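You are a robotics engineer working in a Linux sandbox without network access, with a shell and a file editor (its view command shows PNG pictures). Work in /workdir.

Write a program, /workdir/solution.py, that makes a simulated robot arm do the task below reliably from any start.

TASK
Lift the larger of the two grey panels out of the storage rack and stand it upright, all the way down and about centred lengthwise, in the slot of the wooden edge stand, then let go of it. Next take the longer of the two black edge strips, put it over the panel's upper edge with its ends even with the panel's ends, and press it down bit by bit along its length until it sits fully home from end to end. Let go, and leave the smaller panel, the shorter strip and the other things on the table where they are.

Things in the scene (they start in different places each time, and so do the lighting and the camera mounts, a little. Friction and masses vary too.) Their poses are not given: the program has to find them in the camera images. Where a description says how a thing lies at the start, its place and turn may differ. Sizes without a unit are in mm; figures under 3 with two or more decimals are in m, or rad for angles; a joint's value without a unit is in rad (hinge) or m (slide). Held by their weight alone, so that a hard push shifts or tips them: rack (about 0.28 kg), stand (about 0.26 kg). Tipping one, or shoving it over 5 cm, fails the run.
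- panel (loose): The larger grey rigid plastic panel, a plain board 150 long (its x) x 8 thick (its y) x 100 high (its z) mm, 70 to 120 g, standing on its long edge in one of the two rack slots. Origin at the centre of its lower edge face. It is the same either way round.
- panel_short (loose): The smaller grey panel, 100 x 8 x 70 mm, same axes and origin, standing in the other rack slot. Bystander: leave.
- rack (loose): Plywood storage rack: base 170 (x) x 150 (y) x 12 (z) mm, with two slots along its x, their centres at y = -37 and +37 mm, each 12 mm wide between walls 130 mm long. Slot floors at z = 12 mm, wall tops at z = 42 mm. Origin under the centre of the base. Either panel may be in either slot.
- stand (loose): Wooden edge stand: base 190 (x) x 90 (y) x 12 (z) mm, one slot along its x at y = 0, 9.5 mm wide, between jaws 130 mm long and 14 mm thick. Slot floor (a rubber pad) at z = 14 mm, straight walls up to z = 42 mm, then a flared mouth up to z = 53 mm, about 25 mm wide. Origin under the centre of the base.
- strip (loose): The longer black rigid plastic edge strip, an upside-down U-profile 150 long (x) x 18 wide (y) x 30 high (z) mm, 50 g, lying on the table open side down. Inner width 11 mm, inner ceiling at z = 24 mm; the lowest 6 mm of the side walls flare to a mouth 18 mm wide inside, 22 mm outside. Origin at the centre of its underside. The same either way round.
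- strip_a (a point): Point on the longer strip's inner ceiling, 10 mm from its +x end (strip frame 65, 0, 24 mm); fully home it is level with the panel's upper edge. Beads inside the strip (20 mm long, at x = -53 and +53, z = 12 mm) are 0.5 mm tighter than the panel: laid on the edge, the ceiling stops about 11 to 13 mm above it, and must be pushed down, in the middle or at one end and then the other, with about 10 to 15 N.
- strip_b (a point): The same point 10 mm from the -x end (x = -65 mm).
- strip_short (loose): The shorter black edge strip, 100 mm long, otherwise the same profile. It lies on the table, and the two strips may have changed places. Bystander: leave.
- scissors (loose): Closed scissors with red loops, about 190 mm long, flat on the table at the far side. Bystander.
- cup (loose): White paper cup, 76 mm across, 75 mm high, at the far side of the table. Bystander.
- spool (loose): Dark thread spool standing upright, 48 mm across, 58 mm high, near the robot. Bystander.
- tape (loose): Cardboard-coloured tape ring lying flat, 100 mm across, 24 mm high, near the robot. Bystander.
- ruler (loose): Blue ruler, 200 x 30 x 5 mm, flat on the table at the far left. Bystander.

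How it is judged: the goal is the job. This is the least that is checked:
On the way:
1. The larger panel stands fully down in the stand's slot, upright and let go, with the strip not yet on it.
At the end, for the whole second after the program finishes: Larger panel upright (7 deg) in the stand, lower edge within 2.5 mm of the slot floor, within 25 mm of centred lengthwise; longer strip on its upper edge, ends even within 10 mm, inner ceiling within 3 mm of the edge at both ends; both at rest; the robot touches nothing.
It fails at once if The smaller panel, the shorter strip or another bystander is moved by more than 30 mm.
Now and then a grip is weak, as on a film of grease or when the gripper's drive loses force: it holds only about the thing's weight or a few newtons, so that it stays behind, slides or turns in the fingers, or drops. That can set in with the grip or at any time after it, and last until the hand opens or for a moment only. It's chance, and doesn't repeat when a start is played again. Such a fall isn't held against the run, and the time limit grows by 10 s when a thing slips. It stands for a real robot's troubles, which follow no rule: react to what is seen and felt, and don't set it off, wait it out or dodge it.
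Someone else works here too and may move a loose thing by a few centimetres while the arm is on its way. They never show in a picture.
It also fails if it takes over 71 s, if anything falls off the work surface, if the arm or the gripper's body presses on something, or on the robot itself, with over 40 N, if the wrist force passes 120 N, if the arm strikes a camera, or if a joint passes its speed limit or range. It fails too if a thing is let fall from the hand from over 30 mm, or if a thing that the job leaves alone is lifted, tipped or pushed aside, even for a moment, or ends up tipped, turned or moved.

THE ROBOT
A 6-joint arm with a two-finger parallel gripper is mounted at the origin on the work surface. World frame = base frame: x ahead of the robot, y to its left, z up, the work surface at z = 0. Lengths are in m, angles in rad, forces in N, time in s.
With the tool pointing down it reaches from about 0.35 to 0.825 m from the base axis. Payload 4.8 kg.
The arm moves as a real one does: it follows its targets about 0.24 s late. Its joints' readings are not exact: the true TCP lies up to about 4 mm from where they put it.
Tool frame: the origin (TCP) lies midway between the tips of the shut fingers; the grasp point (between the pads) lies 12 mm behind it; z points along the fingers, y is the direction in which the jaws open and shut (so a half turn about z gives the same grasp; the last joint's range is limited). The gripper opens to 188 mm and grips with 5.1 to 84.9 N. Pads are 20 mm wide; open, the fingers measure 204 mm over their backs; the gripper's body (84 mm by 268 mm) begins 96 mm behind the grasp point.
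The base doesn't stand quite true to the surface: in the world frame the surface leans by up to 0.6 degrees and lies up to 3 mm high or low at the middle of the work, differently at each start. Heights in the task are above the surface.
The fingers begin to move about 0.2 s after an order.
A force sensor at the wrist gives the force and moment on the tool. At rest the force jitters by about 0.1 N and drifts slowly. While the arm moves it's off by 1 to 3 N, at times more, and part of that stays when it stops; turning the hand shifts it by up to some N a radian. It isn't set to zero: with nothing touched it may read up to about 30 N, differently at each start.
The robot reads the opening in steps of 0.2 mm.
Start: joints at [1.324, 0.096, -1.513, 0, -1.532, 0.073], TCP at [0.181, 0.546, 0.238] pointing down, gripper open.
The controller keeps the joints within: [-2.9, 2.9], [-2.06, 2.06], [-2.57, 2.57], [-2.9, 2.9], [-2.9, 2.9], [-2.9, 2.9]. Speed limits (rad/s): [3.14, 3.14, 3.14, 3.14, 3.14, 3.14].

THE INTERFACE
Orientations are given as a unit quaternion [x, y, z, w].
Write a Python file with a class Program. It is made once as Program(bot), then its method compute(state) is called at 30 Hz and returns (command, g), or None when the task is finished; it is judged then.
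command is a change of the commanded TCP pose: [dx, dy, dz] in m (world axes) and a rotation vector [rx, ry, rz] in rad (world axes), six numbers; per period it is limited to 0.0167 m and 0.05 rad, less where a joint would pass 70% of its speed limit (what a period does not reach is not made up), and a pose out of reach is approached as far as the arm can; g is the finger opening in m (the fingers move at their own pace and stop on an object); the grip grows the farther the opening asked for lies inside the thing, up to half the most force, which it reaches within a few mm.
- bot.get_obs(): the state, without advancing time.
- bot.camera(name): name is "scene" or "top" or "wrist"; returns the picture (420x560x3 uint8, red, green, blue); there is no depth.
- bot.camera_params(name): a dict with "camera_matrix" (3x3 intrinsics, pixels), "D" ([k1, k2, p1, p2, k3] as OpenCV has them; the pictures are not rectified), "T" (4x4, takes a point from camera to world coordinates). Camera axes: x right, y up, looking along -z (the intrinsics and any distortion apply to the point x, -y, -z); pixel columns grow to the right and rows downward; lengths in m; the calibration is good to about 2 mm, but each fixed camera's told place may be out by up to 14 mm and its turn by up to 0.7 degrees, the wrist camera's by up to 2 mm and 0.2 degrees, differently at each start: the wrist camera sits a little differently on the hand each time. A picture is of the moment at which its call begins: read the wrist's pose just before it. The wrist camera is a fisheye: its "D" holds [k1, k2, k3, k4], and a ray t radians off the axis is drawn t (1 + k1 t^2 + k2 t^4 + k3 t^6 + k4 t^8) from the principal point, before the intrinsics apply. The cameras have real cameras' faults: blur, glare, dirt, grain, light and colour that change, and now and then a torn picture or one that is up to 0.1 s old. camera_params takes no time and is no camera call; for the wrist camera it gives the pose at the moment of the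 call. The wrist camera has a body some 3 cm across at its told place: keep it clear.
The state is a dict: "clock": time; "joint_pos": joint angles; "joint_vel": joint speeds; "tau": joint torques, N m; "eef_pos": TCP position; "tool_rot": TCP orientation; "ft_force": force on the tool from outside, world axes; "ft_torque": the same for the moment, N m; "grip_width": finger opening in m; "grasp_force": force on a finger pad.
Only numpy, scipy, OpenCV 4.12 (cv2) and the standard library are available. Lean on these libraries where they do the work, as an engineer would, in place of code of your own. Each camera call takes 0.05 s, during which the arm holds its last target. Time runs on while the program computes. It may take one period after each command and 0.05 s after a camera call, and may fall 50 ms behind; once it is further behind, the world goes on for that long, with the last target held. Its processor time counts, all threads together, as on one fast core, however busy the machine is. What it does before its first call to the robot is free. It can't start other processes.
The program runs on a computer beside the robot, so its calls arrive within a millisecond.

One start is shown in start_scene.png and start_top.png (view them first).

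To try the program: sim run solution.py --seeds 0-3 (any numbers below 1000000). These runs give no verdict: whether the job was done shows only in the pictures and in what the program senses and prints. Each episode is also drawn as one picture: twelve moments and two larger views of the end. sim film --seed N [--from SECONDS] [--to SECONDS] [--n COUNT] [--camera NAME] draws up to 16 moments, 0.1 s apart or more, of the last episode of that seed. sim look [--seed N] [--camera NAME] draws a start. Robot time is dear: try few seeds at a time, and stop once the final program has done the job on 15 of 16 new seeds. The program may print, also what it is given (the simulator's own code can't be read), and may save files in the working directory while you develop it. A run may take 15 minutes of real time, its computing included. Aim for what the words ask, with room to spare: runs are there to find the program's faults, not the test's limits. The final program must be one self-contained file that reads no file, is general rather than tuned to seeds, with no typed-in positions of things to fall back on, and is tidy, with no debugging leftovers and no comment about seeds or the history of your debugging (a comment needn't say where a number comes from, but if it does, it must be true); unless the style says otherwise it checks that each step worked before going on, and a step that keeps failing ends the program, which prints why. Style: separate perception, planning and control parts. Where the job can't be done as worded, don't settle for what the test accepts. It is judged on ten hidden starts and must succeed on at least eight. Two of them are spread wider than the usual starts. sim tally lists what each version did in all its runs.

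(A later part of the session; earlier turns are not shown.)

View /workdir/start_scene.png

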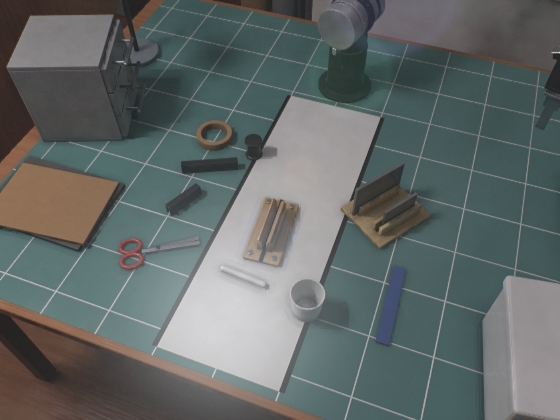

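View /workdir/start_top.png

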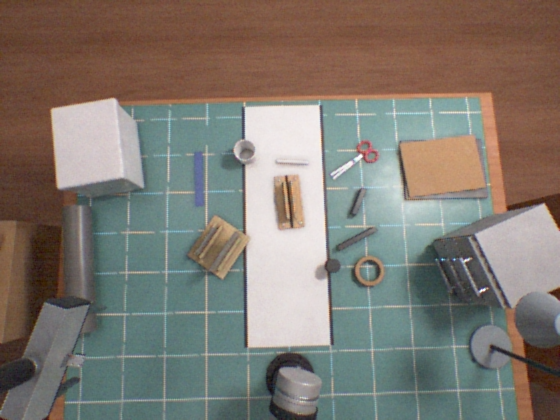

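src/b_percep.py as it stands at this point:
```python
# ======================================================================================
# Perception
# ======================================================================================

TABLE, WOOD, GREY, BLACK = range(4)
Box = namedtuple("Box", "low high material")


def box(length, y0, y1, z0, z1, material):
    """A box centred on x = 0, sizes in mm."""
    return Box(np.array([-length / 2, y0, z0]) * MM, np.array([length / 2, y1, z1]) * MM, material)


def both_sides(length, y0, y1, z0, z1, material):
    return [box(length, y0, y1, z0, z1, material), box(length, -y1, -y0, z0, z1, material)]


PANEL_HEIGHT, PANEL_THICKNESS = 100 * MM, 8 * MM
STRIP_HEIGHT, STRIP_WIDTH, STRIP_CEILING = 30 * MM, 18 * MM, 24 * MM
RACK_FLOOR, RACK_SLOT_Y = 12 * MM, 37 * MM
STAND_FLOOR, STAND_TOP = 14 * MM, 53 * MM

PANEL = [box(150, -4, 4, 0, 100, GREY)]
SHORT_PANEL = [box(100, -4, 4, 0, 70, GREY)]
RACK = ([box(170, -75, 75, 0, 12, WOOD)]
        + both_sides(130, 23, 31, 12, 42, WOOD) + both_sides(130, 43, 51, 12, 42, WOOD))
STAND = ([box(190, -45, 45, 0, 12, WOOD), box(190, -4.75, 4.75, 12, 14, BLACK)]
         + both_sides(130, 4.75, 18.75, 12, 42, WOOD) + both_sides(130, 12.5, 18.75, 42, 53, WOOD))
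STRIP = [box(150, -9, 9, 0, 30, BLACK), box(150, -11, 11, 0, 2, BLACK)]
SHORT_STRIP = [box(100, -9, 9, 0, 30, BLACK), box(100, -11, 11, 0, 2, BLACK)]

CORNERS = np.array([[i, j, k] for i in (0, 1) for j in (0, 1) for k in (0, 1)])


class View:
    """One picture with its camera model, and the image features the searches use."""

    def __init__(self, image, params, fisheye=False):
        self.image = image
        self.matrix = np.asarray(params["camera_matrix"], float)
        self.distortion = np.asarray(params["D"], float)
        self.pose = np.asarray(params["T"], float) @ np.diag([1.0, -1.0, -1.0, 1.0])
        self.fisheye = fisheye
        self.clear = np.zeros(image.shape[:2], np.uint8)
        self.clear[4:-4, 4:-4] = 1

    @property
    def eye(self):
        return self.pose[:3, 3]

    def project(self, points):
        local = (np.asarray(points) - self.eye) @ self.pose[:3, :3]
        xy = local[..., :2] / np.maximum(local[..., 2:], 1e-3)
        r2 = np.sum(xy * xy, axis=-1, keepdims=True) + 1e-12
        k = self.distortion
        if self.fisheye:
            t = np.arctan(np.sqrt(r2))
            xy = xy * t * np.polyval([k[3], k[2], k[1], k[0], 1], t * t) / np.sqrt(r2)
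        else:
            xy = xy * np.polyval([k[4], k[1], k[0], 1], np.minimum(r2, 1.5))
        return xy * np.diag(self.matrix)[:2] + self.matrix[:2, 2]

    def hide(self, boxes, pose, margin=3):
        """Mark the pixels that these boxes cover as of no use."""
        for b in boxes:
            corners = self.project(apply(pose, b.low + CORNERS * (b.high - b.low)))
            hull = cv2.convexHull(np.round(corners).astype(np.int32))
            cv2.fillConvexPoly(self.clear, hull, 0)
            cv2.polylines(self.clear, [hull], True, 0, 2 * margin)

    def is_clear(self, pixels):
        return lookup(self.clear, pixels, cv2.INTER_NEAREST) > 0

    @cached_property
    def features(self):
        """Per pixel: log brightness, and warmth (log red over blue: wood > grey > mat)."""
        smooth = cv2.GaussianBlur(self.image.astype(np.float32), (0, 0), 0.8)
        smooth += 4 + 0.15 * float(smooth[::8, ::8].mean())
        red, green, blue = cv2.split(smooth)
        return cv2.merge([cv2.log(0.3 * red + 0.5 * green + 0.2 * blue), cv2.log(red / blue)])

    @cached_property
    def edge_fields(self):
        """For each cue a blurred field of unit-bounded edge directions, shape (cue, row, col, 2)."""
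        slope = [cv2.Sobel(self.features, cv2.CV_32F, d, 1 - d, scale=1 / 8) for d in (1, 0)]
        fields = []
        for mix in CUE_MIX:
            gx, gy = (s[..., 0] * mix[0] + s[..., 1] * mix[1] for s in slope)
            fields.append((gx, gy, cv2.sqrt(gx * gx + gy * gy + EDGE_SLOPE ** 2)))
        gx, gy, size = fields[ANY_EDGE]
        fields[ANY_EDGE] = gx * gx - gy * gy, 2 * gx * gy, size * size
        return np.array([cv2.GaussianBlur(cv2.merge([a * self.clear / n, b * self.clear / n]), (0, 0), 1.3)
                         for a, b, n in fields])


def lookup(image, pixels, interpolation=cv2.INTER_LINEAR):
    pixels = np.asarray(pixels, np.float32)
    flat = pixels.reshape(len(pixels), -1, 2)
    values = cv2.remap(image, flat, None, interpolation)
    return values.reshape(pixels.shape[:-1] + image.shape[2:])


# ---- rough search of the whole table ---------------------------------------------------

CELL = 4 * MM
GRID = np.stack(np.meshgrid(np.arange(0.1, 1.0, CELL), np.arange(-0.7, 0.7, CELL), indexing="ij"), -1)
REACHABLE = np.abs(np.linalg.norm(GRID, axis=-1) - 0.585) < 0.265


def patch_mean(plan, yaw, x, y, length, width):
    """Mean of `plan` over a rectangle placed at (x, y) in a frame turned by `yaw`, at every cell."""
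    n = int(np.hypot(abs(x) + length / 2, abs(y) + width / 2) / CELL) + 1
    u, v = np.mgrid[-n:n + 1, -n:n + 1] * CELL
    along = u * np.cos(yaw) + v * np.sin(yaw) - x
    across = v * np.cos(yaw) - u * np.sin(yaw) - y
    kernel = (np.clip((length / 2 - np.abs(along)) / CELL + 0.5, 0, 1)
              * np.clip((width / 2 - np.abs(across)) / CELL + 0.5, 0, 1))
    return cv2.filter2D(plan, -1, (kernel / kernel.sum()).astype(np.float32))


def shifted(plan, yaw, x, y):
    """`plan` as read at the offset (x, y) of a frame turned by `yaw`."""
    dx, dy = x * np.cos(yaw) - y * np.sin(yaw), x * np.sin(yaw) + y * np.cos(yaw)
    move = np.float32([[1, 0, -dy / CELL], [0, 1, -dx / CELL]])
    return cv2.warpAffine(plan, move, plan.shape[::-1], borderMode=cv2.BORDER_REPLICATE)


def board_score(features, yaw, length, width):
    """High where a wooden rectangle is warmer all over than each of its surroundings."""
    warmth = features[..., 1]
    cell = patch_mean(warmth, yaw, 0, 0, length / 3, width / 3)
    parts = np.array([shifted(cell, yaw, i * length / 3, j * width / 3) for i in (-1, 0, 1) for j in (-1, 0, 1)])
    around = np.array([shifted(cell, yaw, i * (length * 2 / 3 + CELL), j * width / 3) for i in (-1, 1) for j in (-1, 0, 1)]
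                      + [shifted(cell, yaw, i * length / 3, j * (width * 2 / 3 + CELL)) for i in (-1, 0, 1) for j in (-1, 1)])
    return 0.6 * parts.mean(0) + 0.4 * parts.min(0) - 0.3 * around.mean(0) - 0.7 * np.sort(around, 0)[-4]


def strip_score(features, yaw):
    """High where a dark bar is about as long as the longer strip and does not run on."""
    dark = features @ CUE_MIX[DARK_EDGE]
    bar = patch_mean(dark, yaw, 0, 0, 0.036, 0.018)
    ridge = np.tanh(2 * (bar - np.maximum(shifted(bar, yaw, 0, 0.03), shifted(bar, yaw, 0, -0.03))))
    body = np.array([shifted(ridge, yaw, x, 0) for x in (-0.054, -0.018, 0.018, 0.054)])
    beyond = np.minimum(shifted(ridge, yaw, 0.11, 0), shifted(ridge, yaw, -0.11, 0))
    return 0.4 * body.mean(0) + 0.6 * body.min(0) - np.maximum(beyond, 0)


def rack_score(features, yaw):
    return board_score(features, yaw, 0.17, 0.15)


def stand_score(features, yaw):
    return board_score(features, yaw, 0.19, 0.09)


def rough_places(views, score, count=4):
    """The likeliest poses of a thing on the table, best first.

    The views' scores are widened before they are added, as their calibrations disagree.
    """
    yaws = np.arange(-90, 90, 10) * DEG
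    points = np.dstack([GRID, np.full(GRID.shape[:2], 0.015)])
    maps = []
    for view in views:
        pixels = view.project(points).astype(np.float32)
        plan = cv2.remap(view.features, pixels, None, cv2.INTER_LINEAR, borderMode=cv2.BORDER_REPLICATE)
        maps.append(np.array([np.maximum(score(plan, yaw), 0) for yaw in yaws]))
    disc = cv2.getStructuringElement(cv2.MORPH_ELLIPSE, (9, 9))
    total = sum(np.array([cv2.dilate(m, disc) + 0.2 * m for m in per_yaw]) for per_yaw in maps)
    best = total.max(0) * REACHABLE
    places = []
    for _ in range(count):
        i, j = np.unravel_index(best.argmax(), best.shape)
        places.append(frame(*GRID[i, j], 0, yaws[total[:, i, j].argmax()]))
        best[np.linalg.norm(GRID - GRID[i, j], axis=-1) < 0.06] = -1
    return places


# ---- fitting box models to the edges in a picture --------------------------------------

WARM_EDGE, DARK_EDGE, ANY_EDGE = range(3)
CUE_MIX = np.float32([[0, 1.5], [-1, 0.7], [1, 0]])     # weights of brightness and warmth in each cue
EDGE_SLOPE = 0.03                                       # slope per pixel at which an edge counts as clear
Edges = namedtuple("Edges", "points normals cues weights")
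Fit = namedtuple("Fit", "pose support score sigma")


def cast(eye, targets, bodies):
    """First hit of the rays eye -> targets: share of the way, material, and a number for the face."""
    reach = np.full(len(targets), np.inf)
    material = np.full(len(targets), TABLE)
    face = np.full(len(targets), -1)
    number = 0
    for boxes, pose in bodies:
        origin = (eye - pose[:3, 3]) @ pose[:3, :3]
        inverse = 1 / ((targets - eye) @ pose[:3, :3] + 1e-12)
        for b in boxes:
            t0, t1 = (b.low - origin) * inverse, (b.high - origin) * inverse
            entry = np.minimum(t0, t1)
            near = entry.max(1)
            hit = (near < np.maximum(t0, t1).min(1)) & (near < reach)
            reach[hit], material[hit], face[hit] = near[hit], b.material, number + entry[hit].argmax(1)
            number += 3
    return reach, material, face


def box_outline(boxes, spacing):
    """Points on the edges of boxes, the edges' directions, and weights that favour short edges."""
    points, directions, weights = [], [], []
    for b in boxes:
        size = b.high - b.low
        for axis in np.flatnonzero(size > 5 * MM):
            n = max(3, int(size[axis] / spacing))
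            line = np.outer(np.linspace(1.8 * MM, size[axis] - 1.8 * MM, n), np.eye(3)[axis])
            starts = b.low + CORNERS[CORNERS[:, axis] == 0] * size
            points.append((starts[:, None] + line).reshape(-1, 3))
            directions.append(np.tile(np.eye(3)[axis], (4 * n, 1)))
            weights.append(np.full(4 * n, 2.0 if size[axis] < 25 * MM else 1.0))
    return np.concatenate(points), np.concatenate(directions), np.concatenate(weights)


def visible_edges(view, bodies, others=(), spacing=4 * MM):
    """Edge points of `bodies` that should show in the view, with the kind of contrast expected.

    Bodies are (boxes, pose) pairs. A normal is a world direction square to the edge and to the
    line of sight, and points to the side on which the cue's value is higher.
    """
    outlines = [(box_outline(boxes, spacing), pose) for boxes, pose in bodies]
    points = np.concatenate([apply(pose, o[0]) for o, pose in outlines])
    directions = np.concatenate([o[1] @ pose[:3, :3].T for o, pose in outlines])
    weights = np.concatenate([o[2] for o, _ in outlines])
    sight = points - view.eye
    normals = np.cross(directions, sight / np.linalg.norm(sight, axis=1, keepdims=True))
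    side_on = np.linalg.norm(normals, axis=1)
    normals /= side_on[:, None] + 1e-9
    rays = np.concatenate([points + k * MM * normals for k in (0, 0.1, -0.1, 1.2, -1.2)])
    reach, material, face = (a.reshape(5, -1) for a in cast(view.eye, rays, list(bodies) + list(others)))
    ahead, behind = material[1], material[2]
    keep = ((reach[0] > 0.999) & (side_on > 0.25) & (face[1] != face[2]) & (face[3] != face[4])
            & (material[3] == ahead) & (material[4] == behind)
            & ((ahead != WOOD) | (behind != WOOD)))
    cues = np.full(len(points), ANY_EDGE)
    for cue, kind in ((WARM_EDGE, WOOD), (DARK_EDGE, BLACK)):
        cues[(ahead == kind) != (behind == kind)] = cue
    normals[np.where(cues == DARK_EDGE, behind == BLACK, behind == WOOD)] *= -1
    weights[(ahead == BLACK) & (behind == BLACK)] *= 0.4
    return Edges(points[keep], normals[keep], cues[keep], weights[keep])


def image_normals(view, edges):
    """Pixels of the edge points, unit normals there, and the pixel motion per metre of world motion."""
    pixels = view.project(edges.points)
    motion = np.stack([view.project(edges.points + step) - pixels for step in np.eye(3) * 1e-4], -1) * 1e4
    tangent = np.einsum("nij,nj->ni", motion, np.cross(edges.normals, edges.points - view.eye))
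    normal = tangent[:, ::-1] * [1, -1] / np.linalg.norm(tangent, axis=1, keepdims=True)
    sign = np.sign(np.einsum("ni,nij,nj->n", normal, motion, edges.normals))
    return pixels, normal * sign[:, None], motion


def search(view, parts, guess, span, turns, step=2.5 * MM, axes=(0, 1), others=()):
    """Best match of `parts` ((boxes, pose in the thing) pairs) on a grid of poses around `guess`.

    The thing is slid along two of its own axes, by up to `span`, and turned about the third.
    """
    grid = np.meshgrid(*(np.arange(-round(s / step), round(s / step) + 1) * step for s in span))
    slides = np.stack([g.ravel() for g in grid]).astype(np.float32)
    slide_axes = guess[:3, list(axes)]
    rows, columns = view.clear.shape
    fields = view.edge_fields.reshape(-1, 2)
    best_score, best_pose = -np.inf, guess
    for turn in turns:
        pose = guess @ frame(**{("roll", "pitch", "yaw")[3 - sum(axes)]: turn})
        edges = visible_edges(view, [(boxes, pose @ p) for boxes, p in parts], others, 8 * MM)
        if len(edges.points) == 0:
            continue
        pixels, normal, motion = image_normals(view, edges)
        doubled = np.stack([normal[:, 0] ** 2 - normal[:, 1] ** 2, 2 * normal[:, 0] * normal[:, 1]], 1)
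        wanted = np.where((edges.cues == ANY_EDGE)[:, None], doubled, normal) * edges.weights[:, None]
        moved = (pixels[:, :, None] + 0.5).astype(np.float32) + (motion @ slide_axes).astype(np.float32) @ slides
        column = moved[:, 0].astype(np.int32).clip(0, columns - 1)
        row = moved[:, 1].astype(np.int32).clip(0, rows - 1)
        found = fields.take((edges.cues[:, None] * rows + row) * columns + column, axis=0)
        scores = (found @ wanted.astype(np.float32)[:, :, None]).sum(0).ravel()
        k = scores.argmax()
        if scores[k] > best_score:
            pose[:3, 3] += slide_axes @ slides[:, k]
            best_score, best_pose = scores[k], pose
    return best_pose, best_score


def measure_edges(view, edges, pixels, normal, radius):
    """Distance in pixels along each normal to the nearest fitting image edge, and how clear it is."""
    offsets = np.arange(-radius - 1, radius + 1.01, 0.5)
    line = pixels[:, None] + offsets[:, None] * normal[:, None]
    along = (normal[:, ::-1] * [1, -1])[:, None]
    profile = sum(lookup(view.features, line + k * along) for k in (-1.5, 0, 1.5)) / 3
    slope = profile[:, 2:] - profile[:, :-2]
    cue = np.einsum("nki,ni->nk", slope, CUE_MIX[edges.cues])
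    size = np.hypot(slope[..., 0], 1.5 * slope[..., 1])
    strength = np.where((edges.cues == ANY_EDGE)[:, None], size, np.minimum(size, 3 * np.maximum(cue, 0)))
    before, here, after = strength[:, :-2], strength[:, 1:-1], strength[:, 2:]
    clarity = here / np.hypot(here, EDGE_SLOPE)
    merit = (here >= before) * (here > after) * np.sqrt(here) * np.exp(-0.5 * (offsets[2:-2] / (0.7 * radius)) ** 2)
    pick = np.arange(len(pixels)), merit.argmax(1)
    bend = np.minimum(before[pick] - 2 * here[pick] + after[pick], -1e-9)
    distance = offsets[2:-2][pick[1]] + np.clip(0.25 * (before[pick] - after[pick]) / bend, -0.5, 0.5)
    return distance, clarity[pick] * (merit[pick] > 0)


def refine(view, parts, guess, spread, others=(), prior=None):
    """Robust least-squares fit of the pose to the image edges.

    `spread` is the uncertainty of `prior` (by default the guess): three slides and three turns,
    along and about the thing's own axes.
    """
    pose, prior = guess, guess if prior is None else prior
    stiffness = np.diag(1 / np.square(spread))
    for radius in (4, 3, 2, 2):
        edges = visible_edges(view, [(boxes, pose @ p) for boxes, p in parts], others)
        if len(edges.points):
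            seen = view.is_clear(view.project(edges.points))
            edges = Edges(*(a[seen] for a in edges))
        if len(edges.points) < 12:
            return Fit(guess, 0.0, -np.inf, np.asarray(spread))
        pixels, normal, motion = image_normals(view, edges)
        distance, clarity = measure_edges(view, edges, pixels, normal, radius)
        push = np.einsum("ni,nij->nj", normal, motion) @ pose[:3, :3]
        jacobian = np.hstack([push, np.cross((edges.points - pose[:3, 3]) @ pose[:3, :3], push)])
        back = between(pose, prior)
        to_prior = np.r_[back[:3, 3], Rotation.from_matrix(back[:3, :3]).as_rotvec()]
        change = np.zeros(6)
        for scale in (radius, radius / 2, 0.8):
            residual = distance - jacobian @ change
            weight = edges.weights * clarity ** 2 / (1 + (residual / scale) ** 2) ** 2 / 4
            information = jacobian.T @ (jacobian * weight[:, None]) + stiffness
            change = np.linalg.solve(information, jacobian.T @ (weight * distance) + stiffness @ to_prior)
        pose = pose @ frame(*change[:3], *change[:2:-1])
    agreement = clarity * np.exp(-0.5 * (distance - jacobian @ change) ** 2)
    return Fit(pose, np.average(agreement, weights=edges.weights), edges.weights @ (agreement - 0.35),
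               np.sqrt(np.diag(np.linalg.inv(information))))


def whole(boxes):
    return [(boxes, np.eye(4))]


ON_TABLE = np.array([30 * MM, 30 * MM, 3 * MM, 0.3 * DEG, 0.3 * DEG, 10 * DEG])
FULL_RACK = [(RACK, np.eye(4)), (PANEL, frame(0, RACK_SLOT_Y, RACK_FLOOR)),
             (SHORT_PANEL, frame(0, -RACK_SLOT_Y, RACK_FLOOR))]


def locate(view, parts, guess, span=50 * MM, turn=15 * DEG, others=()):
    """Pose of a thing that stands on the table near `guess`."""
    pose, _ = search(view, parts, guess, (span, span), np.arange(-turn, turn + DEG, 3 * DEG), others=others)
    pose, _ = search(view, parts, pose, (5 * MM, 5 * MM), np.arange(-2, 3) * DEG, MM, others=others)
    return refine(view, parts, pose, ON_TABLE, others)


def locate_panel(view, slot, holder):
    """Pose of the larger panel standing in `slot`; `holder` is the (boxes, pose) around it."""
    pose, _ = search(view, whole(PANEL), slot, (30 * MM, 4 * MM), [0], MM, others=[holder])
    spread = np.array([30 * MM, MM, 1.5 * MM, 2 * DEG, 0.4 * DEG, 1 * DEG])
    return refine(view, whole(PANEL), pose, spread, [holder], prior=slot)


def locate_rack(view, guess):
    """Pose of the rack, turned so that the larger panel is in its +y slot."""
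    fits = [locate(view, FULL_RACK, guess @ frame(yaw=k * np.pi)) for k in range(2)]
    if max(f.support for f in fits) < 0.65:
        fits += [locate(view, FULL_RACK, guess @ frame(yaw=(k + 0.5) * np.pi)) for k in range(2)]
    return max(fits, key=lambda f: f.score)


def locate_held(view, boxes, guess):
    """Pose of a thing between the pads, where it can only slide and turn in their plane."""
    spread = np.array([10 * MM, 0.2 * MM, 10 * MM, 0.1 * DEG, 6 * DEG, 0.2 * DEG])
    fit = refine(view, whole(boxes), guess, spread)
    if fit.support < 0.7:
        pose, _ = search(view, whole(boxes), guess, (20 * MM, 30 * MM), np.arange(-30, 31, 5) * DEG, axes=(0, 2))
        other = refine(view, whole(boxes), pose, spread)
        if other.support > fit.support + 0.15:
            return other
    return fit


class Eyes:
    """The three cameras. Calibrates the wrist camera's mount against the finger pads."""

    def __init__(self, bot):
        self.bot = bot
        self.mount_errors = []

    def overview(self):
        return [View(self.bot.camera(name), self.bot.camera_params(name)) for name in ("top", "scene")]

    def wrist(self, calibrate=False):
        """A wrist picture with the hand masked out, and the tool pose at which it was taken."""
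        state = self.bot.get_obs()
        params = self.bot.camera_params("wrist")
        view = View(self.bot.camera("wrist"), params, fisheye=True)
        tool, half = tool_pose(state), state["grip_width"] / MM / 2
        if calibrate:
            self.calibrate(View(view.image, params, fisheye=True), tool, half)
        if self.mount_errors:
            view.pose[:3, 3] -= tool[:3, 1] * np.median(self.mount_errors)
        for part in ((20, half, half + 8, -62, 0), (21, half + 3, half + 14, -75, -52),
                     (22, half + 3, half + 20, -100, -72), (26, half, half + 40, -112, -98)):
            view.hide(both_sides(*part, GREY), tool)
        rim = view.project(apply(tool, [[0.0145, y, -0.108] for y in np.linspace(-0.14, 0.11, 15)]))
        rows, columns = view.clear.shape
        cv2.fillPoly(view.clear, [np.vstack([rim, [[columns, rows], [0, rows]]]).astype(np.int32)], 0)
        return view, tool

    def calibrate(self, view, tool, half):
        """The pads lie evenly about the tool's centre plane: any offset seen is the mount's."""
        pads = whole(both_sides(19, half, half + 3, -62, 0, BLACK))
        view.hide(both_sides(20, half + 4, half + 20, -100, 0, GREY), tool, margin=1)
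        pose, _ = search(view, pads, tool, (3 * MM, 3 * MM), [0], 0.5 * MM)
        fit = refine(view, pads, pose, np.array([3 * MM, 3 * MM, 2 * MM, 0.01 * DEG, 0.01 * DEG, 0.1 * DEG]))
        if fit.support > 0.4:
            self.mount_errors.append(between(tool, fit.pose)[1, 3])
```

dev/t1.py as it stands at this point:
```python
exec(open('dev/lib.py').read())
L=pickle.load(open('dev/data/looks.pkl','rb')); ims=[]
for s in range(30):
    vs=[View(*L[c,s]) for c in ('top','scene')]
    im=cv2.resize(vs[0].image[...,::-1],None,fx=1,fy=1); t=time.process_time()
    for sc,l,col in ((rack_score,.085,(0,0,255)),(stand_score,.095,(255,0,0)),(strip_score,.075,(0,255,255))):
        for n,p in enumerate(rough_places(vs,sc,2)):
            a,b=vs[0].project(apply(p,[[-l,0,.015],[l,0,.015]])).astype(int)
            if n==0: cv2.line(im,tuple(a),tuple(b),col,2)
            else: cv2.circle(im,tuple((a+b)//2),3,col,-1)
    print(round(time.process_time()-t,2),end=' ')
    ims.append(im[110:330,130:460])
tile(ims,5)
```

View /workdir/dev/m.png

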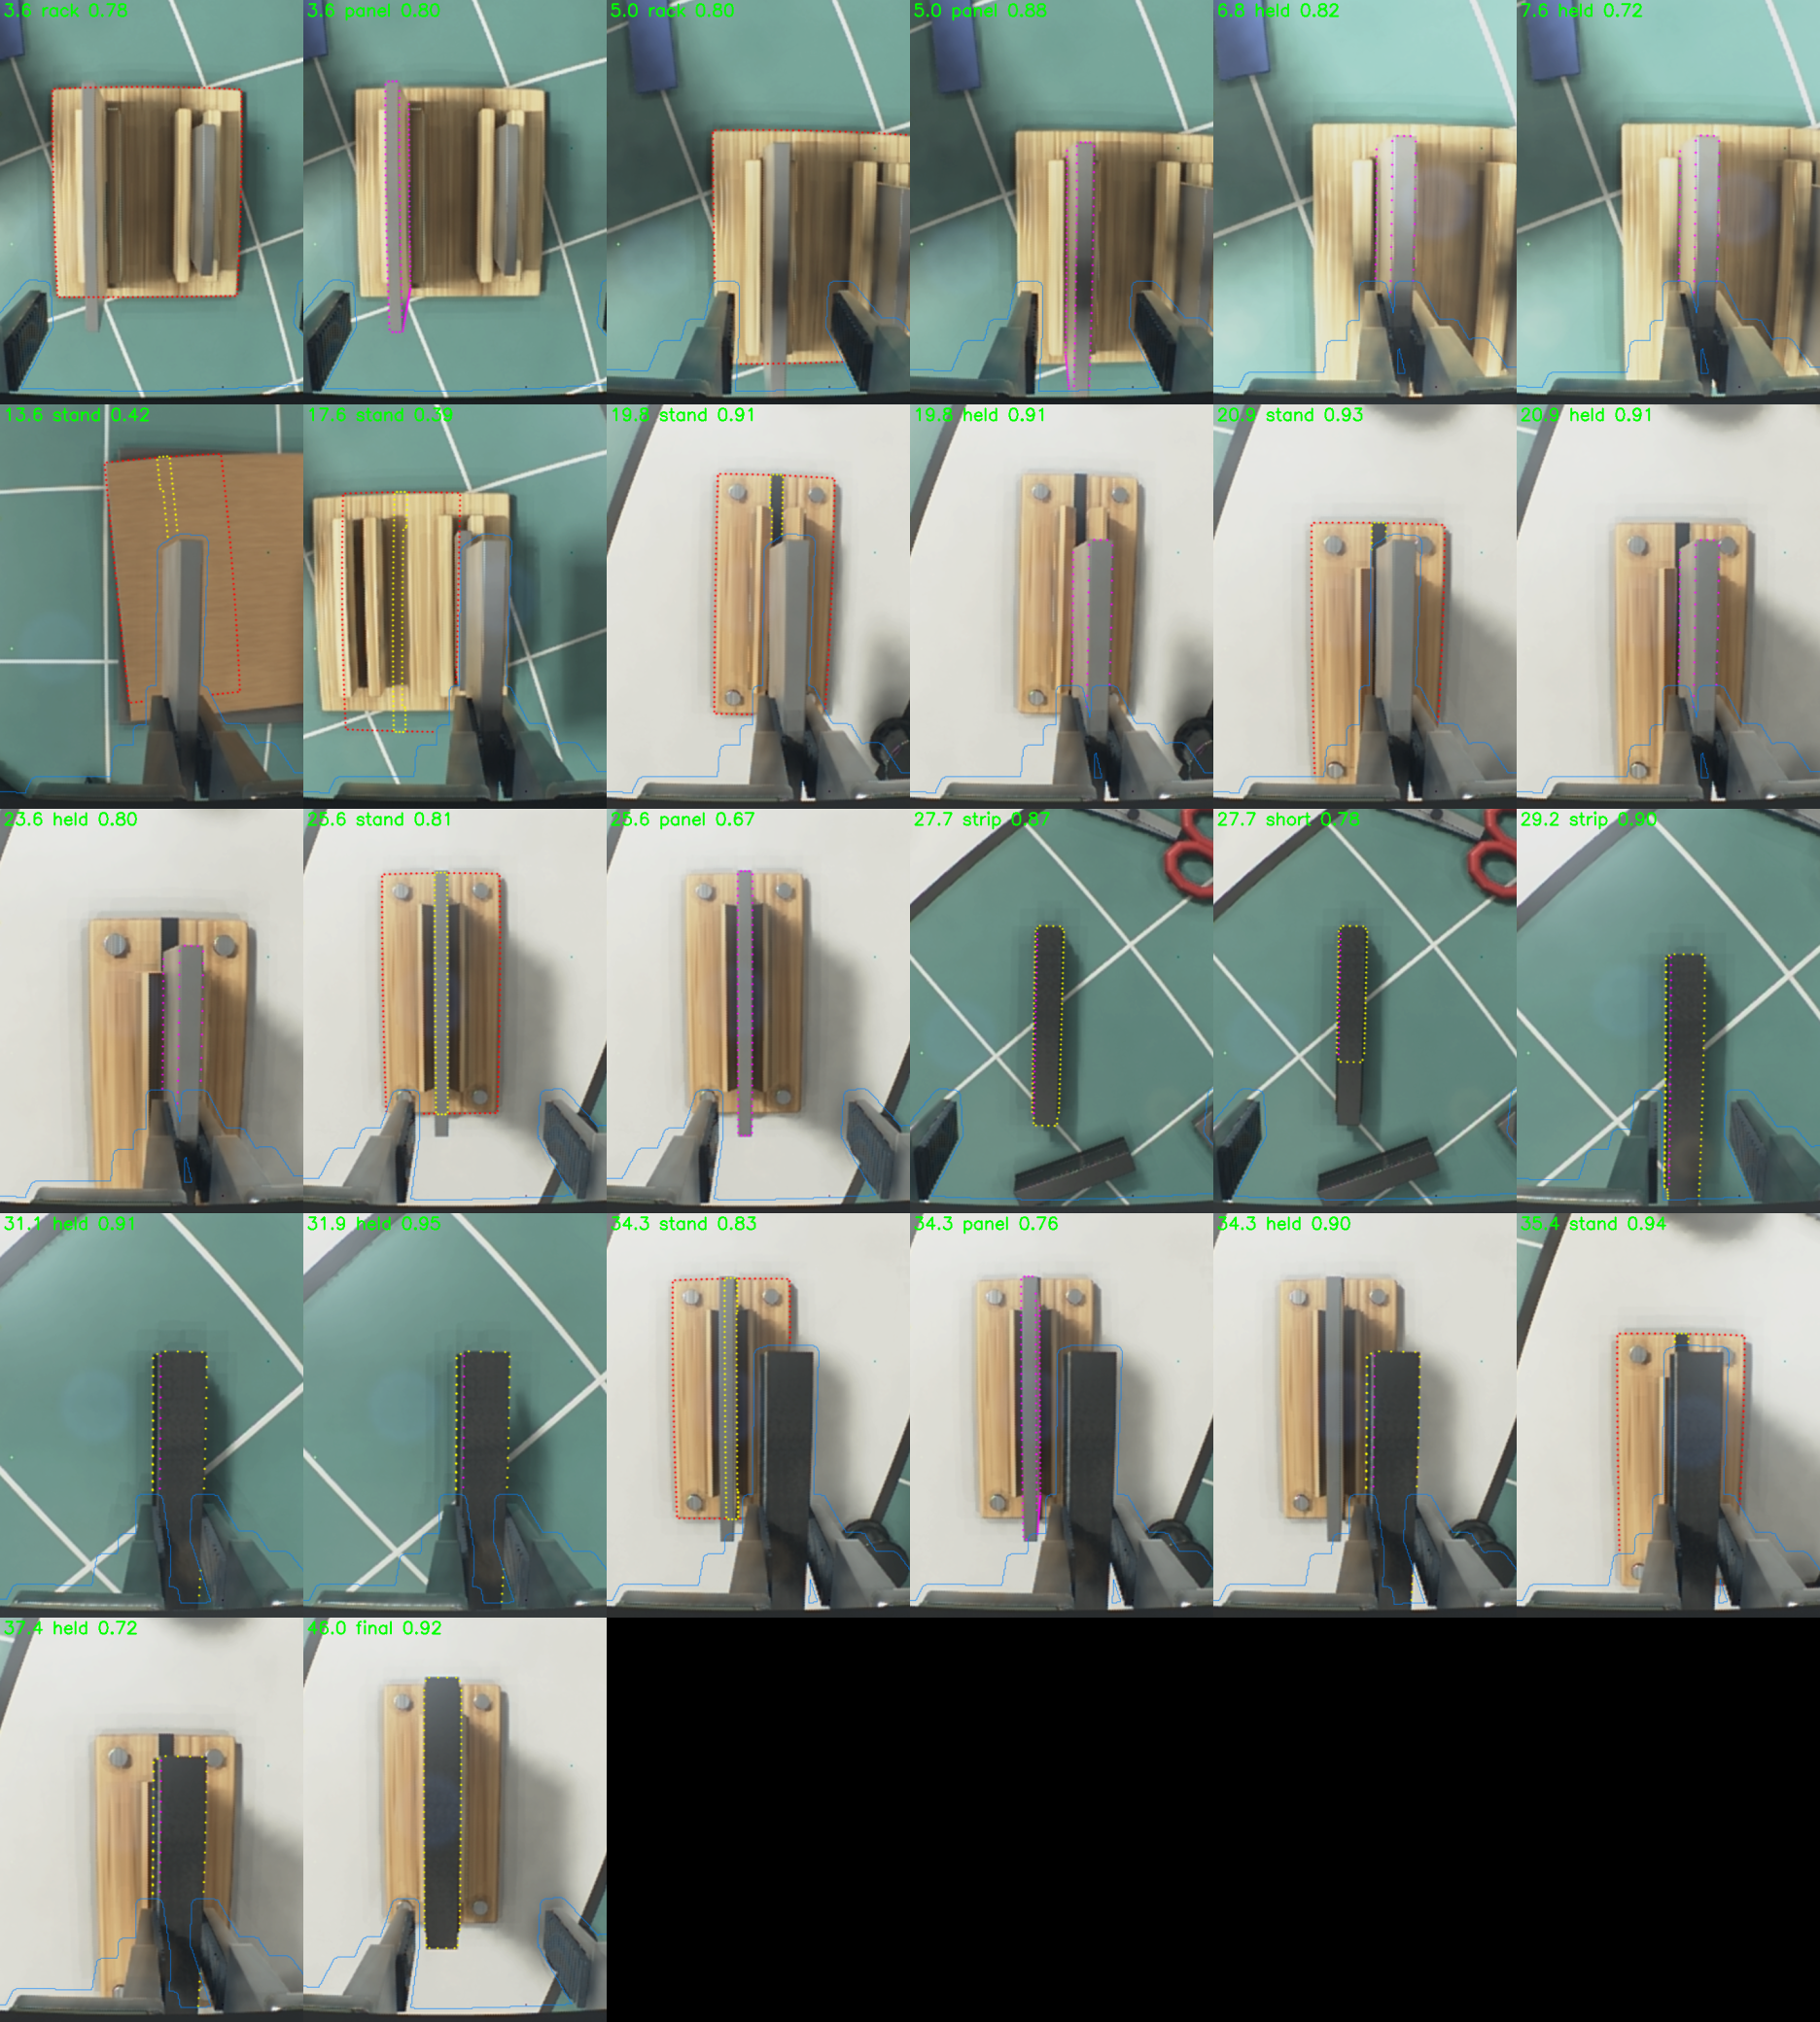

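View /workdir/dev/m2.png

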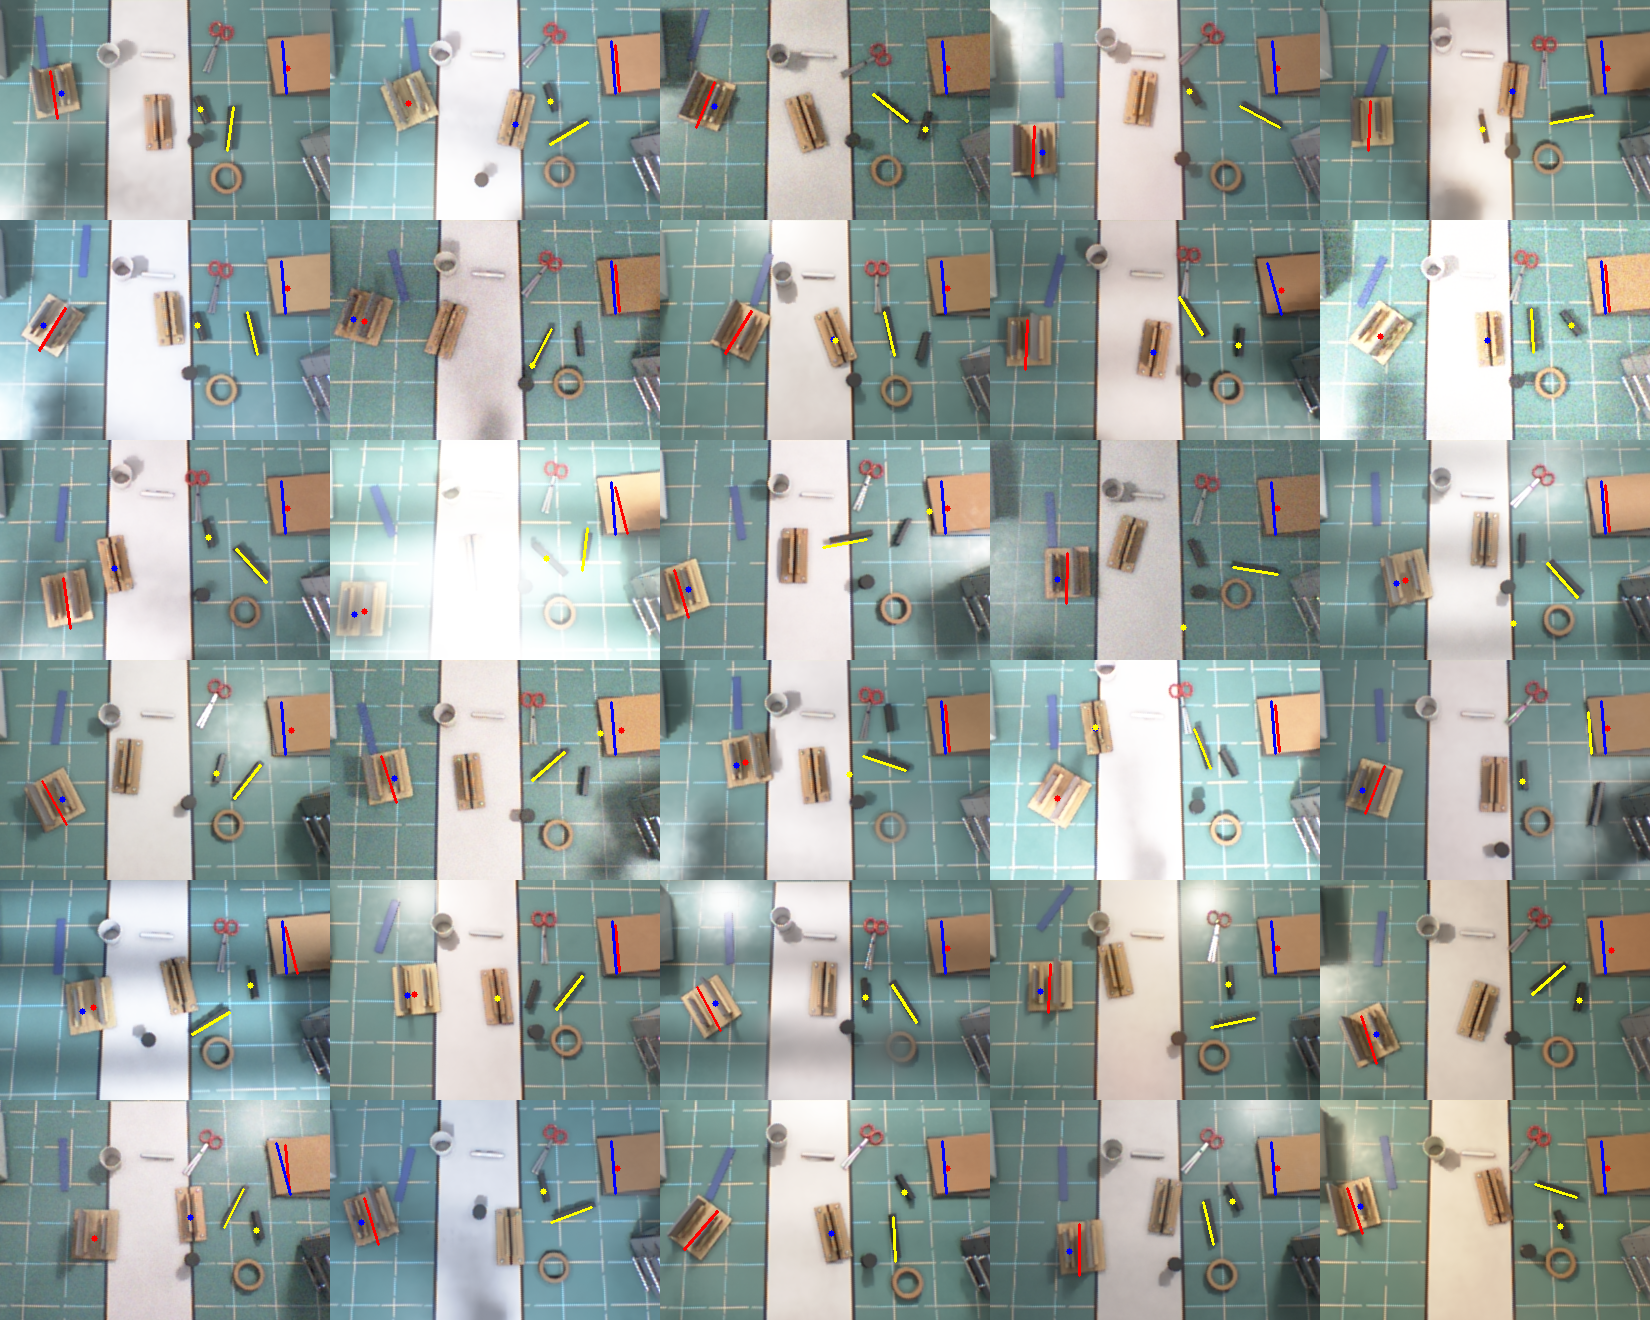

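```bash
cd /workdir; python3 - <<'E'
s=open('src/b_percep.py').read()
s=s.replace("""0.3 * around.mean(0) - 0.7 * np.sort(around, 0)[-4]""","""0.5 * around.mean(0) - 0.5 * around.max(0)""")
s=s.replace('''def locate_panel(''','''def candidates(views, score, parts, count=6):
    """Where a thing may be, as the fixed cameras see it: the rough places ranked by their edges."""
    ranked = []
    for place in rough_places(views, score, count):
        found = [search(view, parts, place, (30 * MM, 27 * MM), np.arange(-10, 11, 5) * DEG, 3 * MM) for view in views]
        ranked.append((sum(f[1] for f in found), max(found, key=lambda f: f[1])[0]))
    return [pose for _, pose in sorted(ranked, key=lambda r: -r[0])], [round(float(r[0])) for r in sorted(ranked, key=lambda r: -r[0])]


def locate_panel(''')
open('src/b_percep.py','w').write(s)
E
cat > dev/t1.py <<'E'
exec(open('dev/lib.py').read())
L=pickle.load(open('dev/data/looks.pkl','rb')); ims=[]
for s in range(30):
    vs=[View(*L[c,s]) for c in ('top','scene')]
    im=cv2.resize(vs[0].image[...,::-1],None,fx=1,fy=1); t=time.process_time()
    print(s,end=' ')
    for sc,parts,l,col in ((rack_score,whole(RACK),.085,(0,0,255)),(stand_score,whole(STAND),.095,(255,0,0)),(strip_score,whole(STRIP),.075,(0,255,255))):
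        c,v=candidates(vs,sc,parts); print(v,end=' ')
        for n,p in enumerate(c[:2]):
            a,b=vs[0].project(apply(p,[[-l,0,.015],[l,0,.015]])).astype(int)
            if n==0: cv2.line(im,tuple(a),tuple(b),col,2)
            else: cv2.circle(im,tuple((a+b)//2),3,col,-1)
    print(round(time.process_time()-t,2))
    ims.append(im[110:330,130:460])
tile(ims,5)
E
python3 dev/t1.py
```

View /workdir/dev/m.png

View /workdir/pics/film_9_2.png

```text
0 [161, 110, 92, 77, 74, 53] [178, 109, 90, 84, 74, 65] [102, 85, 66, 62, 61, 57] 2.55
1 [163, 109, 77, 62, 50, 22] [165, 97, 93, 83, 77, 48] [126, 70, 66, 64, 52, 48] 2.57
2 [167, 115, 109, 91, 77, 76] [234, 148, 104, 96, 87, 80] [109, 74, 72, 71, 59, 55] 2.6
3 [178, 124, 109, 104, 93, 88] [171, 146, 118, 94, 84, 77] [108, 94, 80, 67, 65, 63] 2.62
4 [170, 127, 111, 79, 71, 59] [166, 119, 91, 87, 78, 45] [126, 94, 74, 73, 55, 53] 2.55
5 [166, 109, 105, 93, 75, 53] [192, 92, 89, 85, 84, 73] [107, 85, 70, 61, 53, 44] 2.55
6 [170, 117, 111, 88, 72, 53] [151, 131, 103, 81, 74, 67] [96, 85, 79, 65, 59, 49] 2.52
7 [158, 109, 108, 79, 77, 44] [245, 110, 94, 92, 86, 74] [106, 84, 80, 62, 55, 51] 2.48
8 [175, 124, 109, 98, 87, 59] [173, 122, 112, 92, 77, 76] [107, 72, 64, 63, 63, 61] 2.15
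9 [154, 114, 110, 87, 84, 46] [178, 130, 101, 89, 83, 65] [105, 103, 86, 70, 62, 56] 1.79
10 [163, 116, 108, 92, 89, 75] [191, 149, 122, 98, 87, 65] [123, 88, 88, 70, 62, 46] 1.93
11 [158, 109, 98, 87, 45, 45] [116, 115, 101, 86, 85, 70] [79, 67, 63, 63, 56, 51] 1.87
12 [167, 115, 109, 100, 73, 57] [174, 102, 96, 84, 77, 68] [101, 83, 79, 76, 60, 58] 1.81
13 [181, 112, 110, 97, 76, 68] [155, 125, 98, 90, 88, 84] [104, 91, 64, 62, 57, 53] 1.66
14 [149, 108, 87, 83, 68, 64] [166, 105, 100, 97, 86, 79] [108, 72, 70, 66, 63, 62] 1.65
15 [161, 110, 107, 82, 74, 42] [175, 101, 91, 81, 70, 62] [113, 78, 73, 66, 61, 58] 1.69
16 [156, 111, 102, 101, 85, 71] [184, 120, 120, 99, 85, 71] [131, 69, 66, 63, 57, 43] 1.62
17 [181, 108, 95, 84, 72, 49] [202, 134, 103, 94, 82, 64] [110, 66, 66, 61, 55, 51] 1.64
18 [152, 107, 72, 67, 66, 36] [199, 108, 95, 78, 76, 51] [104, 91, 78, 71, 51, 48] 1.64
19 [160, 110, 102, 98, 79, 63] [162, 114, 108, 95, 79, 75] [109, 76, 73, 64, 62, 60] 1.67
20 [180, 106, 104, 81, 71, 48] [168, 120, 111, 88, 78, 74] [127, 83, 76, 69, 69, 64] 1.68
21 [161, 105, 99, 77, 59, 55] [188, 120, 95, 92, 81, 61] [123, 77, 66, 65, 52, 51] 1.72
22 [162, 107, 87, 74, 67, 67] [176, 95, 92, 87, 86, 71] [109, 77, 68, 67, 55, 44] 1.69
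23 [175, 105, 98, 97, 91, 85] [240, 122, 111, 90, 83, 82] [131, 74, 66, 62, 60, 52] 1.8
24 [165, 121, 107, 80, 75, 59] [177, 96, 89, 86, 81, 74] [130, 72, 60, 59, 59, 57] 1.74
25 [154, 108, 87, 80, 70, 52] [168, 107, 105, 97, 84, 75] [109, 81, 78, 68, 60, 46] 1.7
26 [173, 121, 110, 79, 65, 35] [175, 102, 90, 82, 81, 76] [130, 78, 75, 75, 58, 54] 1.86
27 [167, 108, 87, 86, 76, 65] [186, 97, 93, 86, 80, 54] [102, 97, 89, 71, 69, 68] 1.73
28 [165, 110, 105, 79, 77, 51] [183, 137, 108, 93, 88, 83] [108, 78, 68, 66, 64, 58] 1.71
29 [158, 122, 108, 86, 71, 52] [186, 108, 98, 83, 83, 49] [105, 70, 67, 63, 63, 54] 1.88
```

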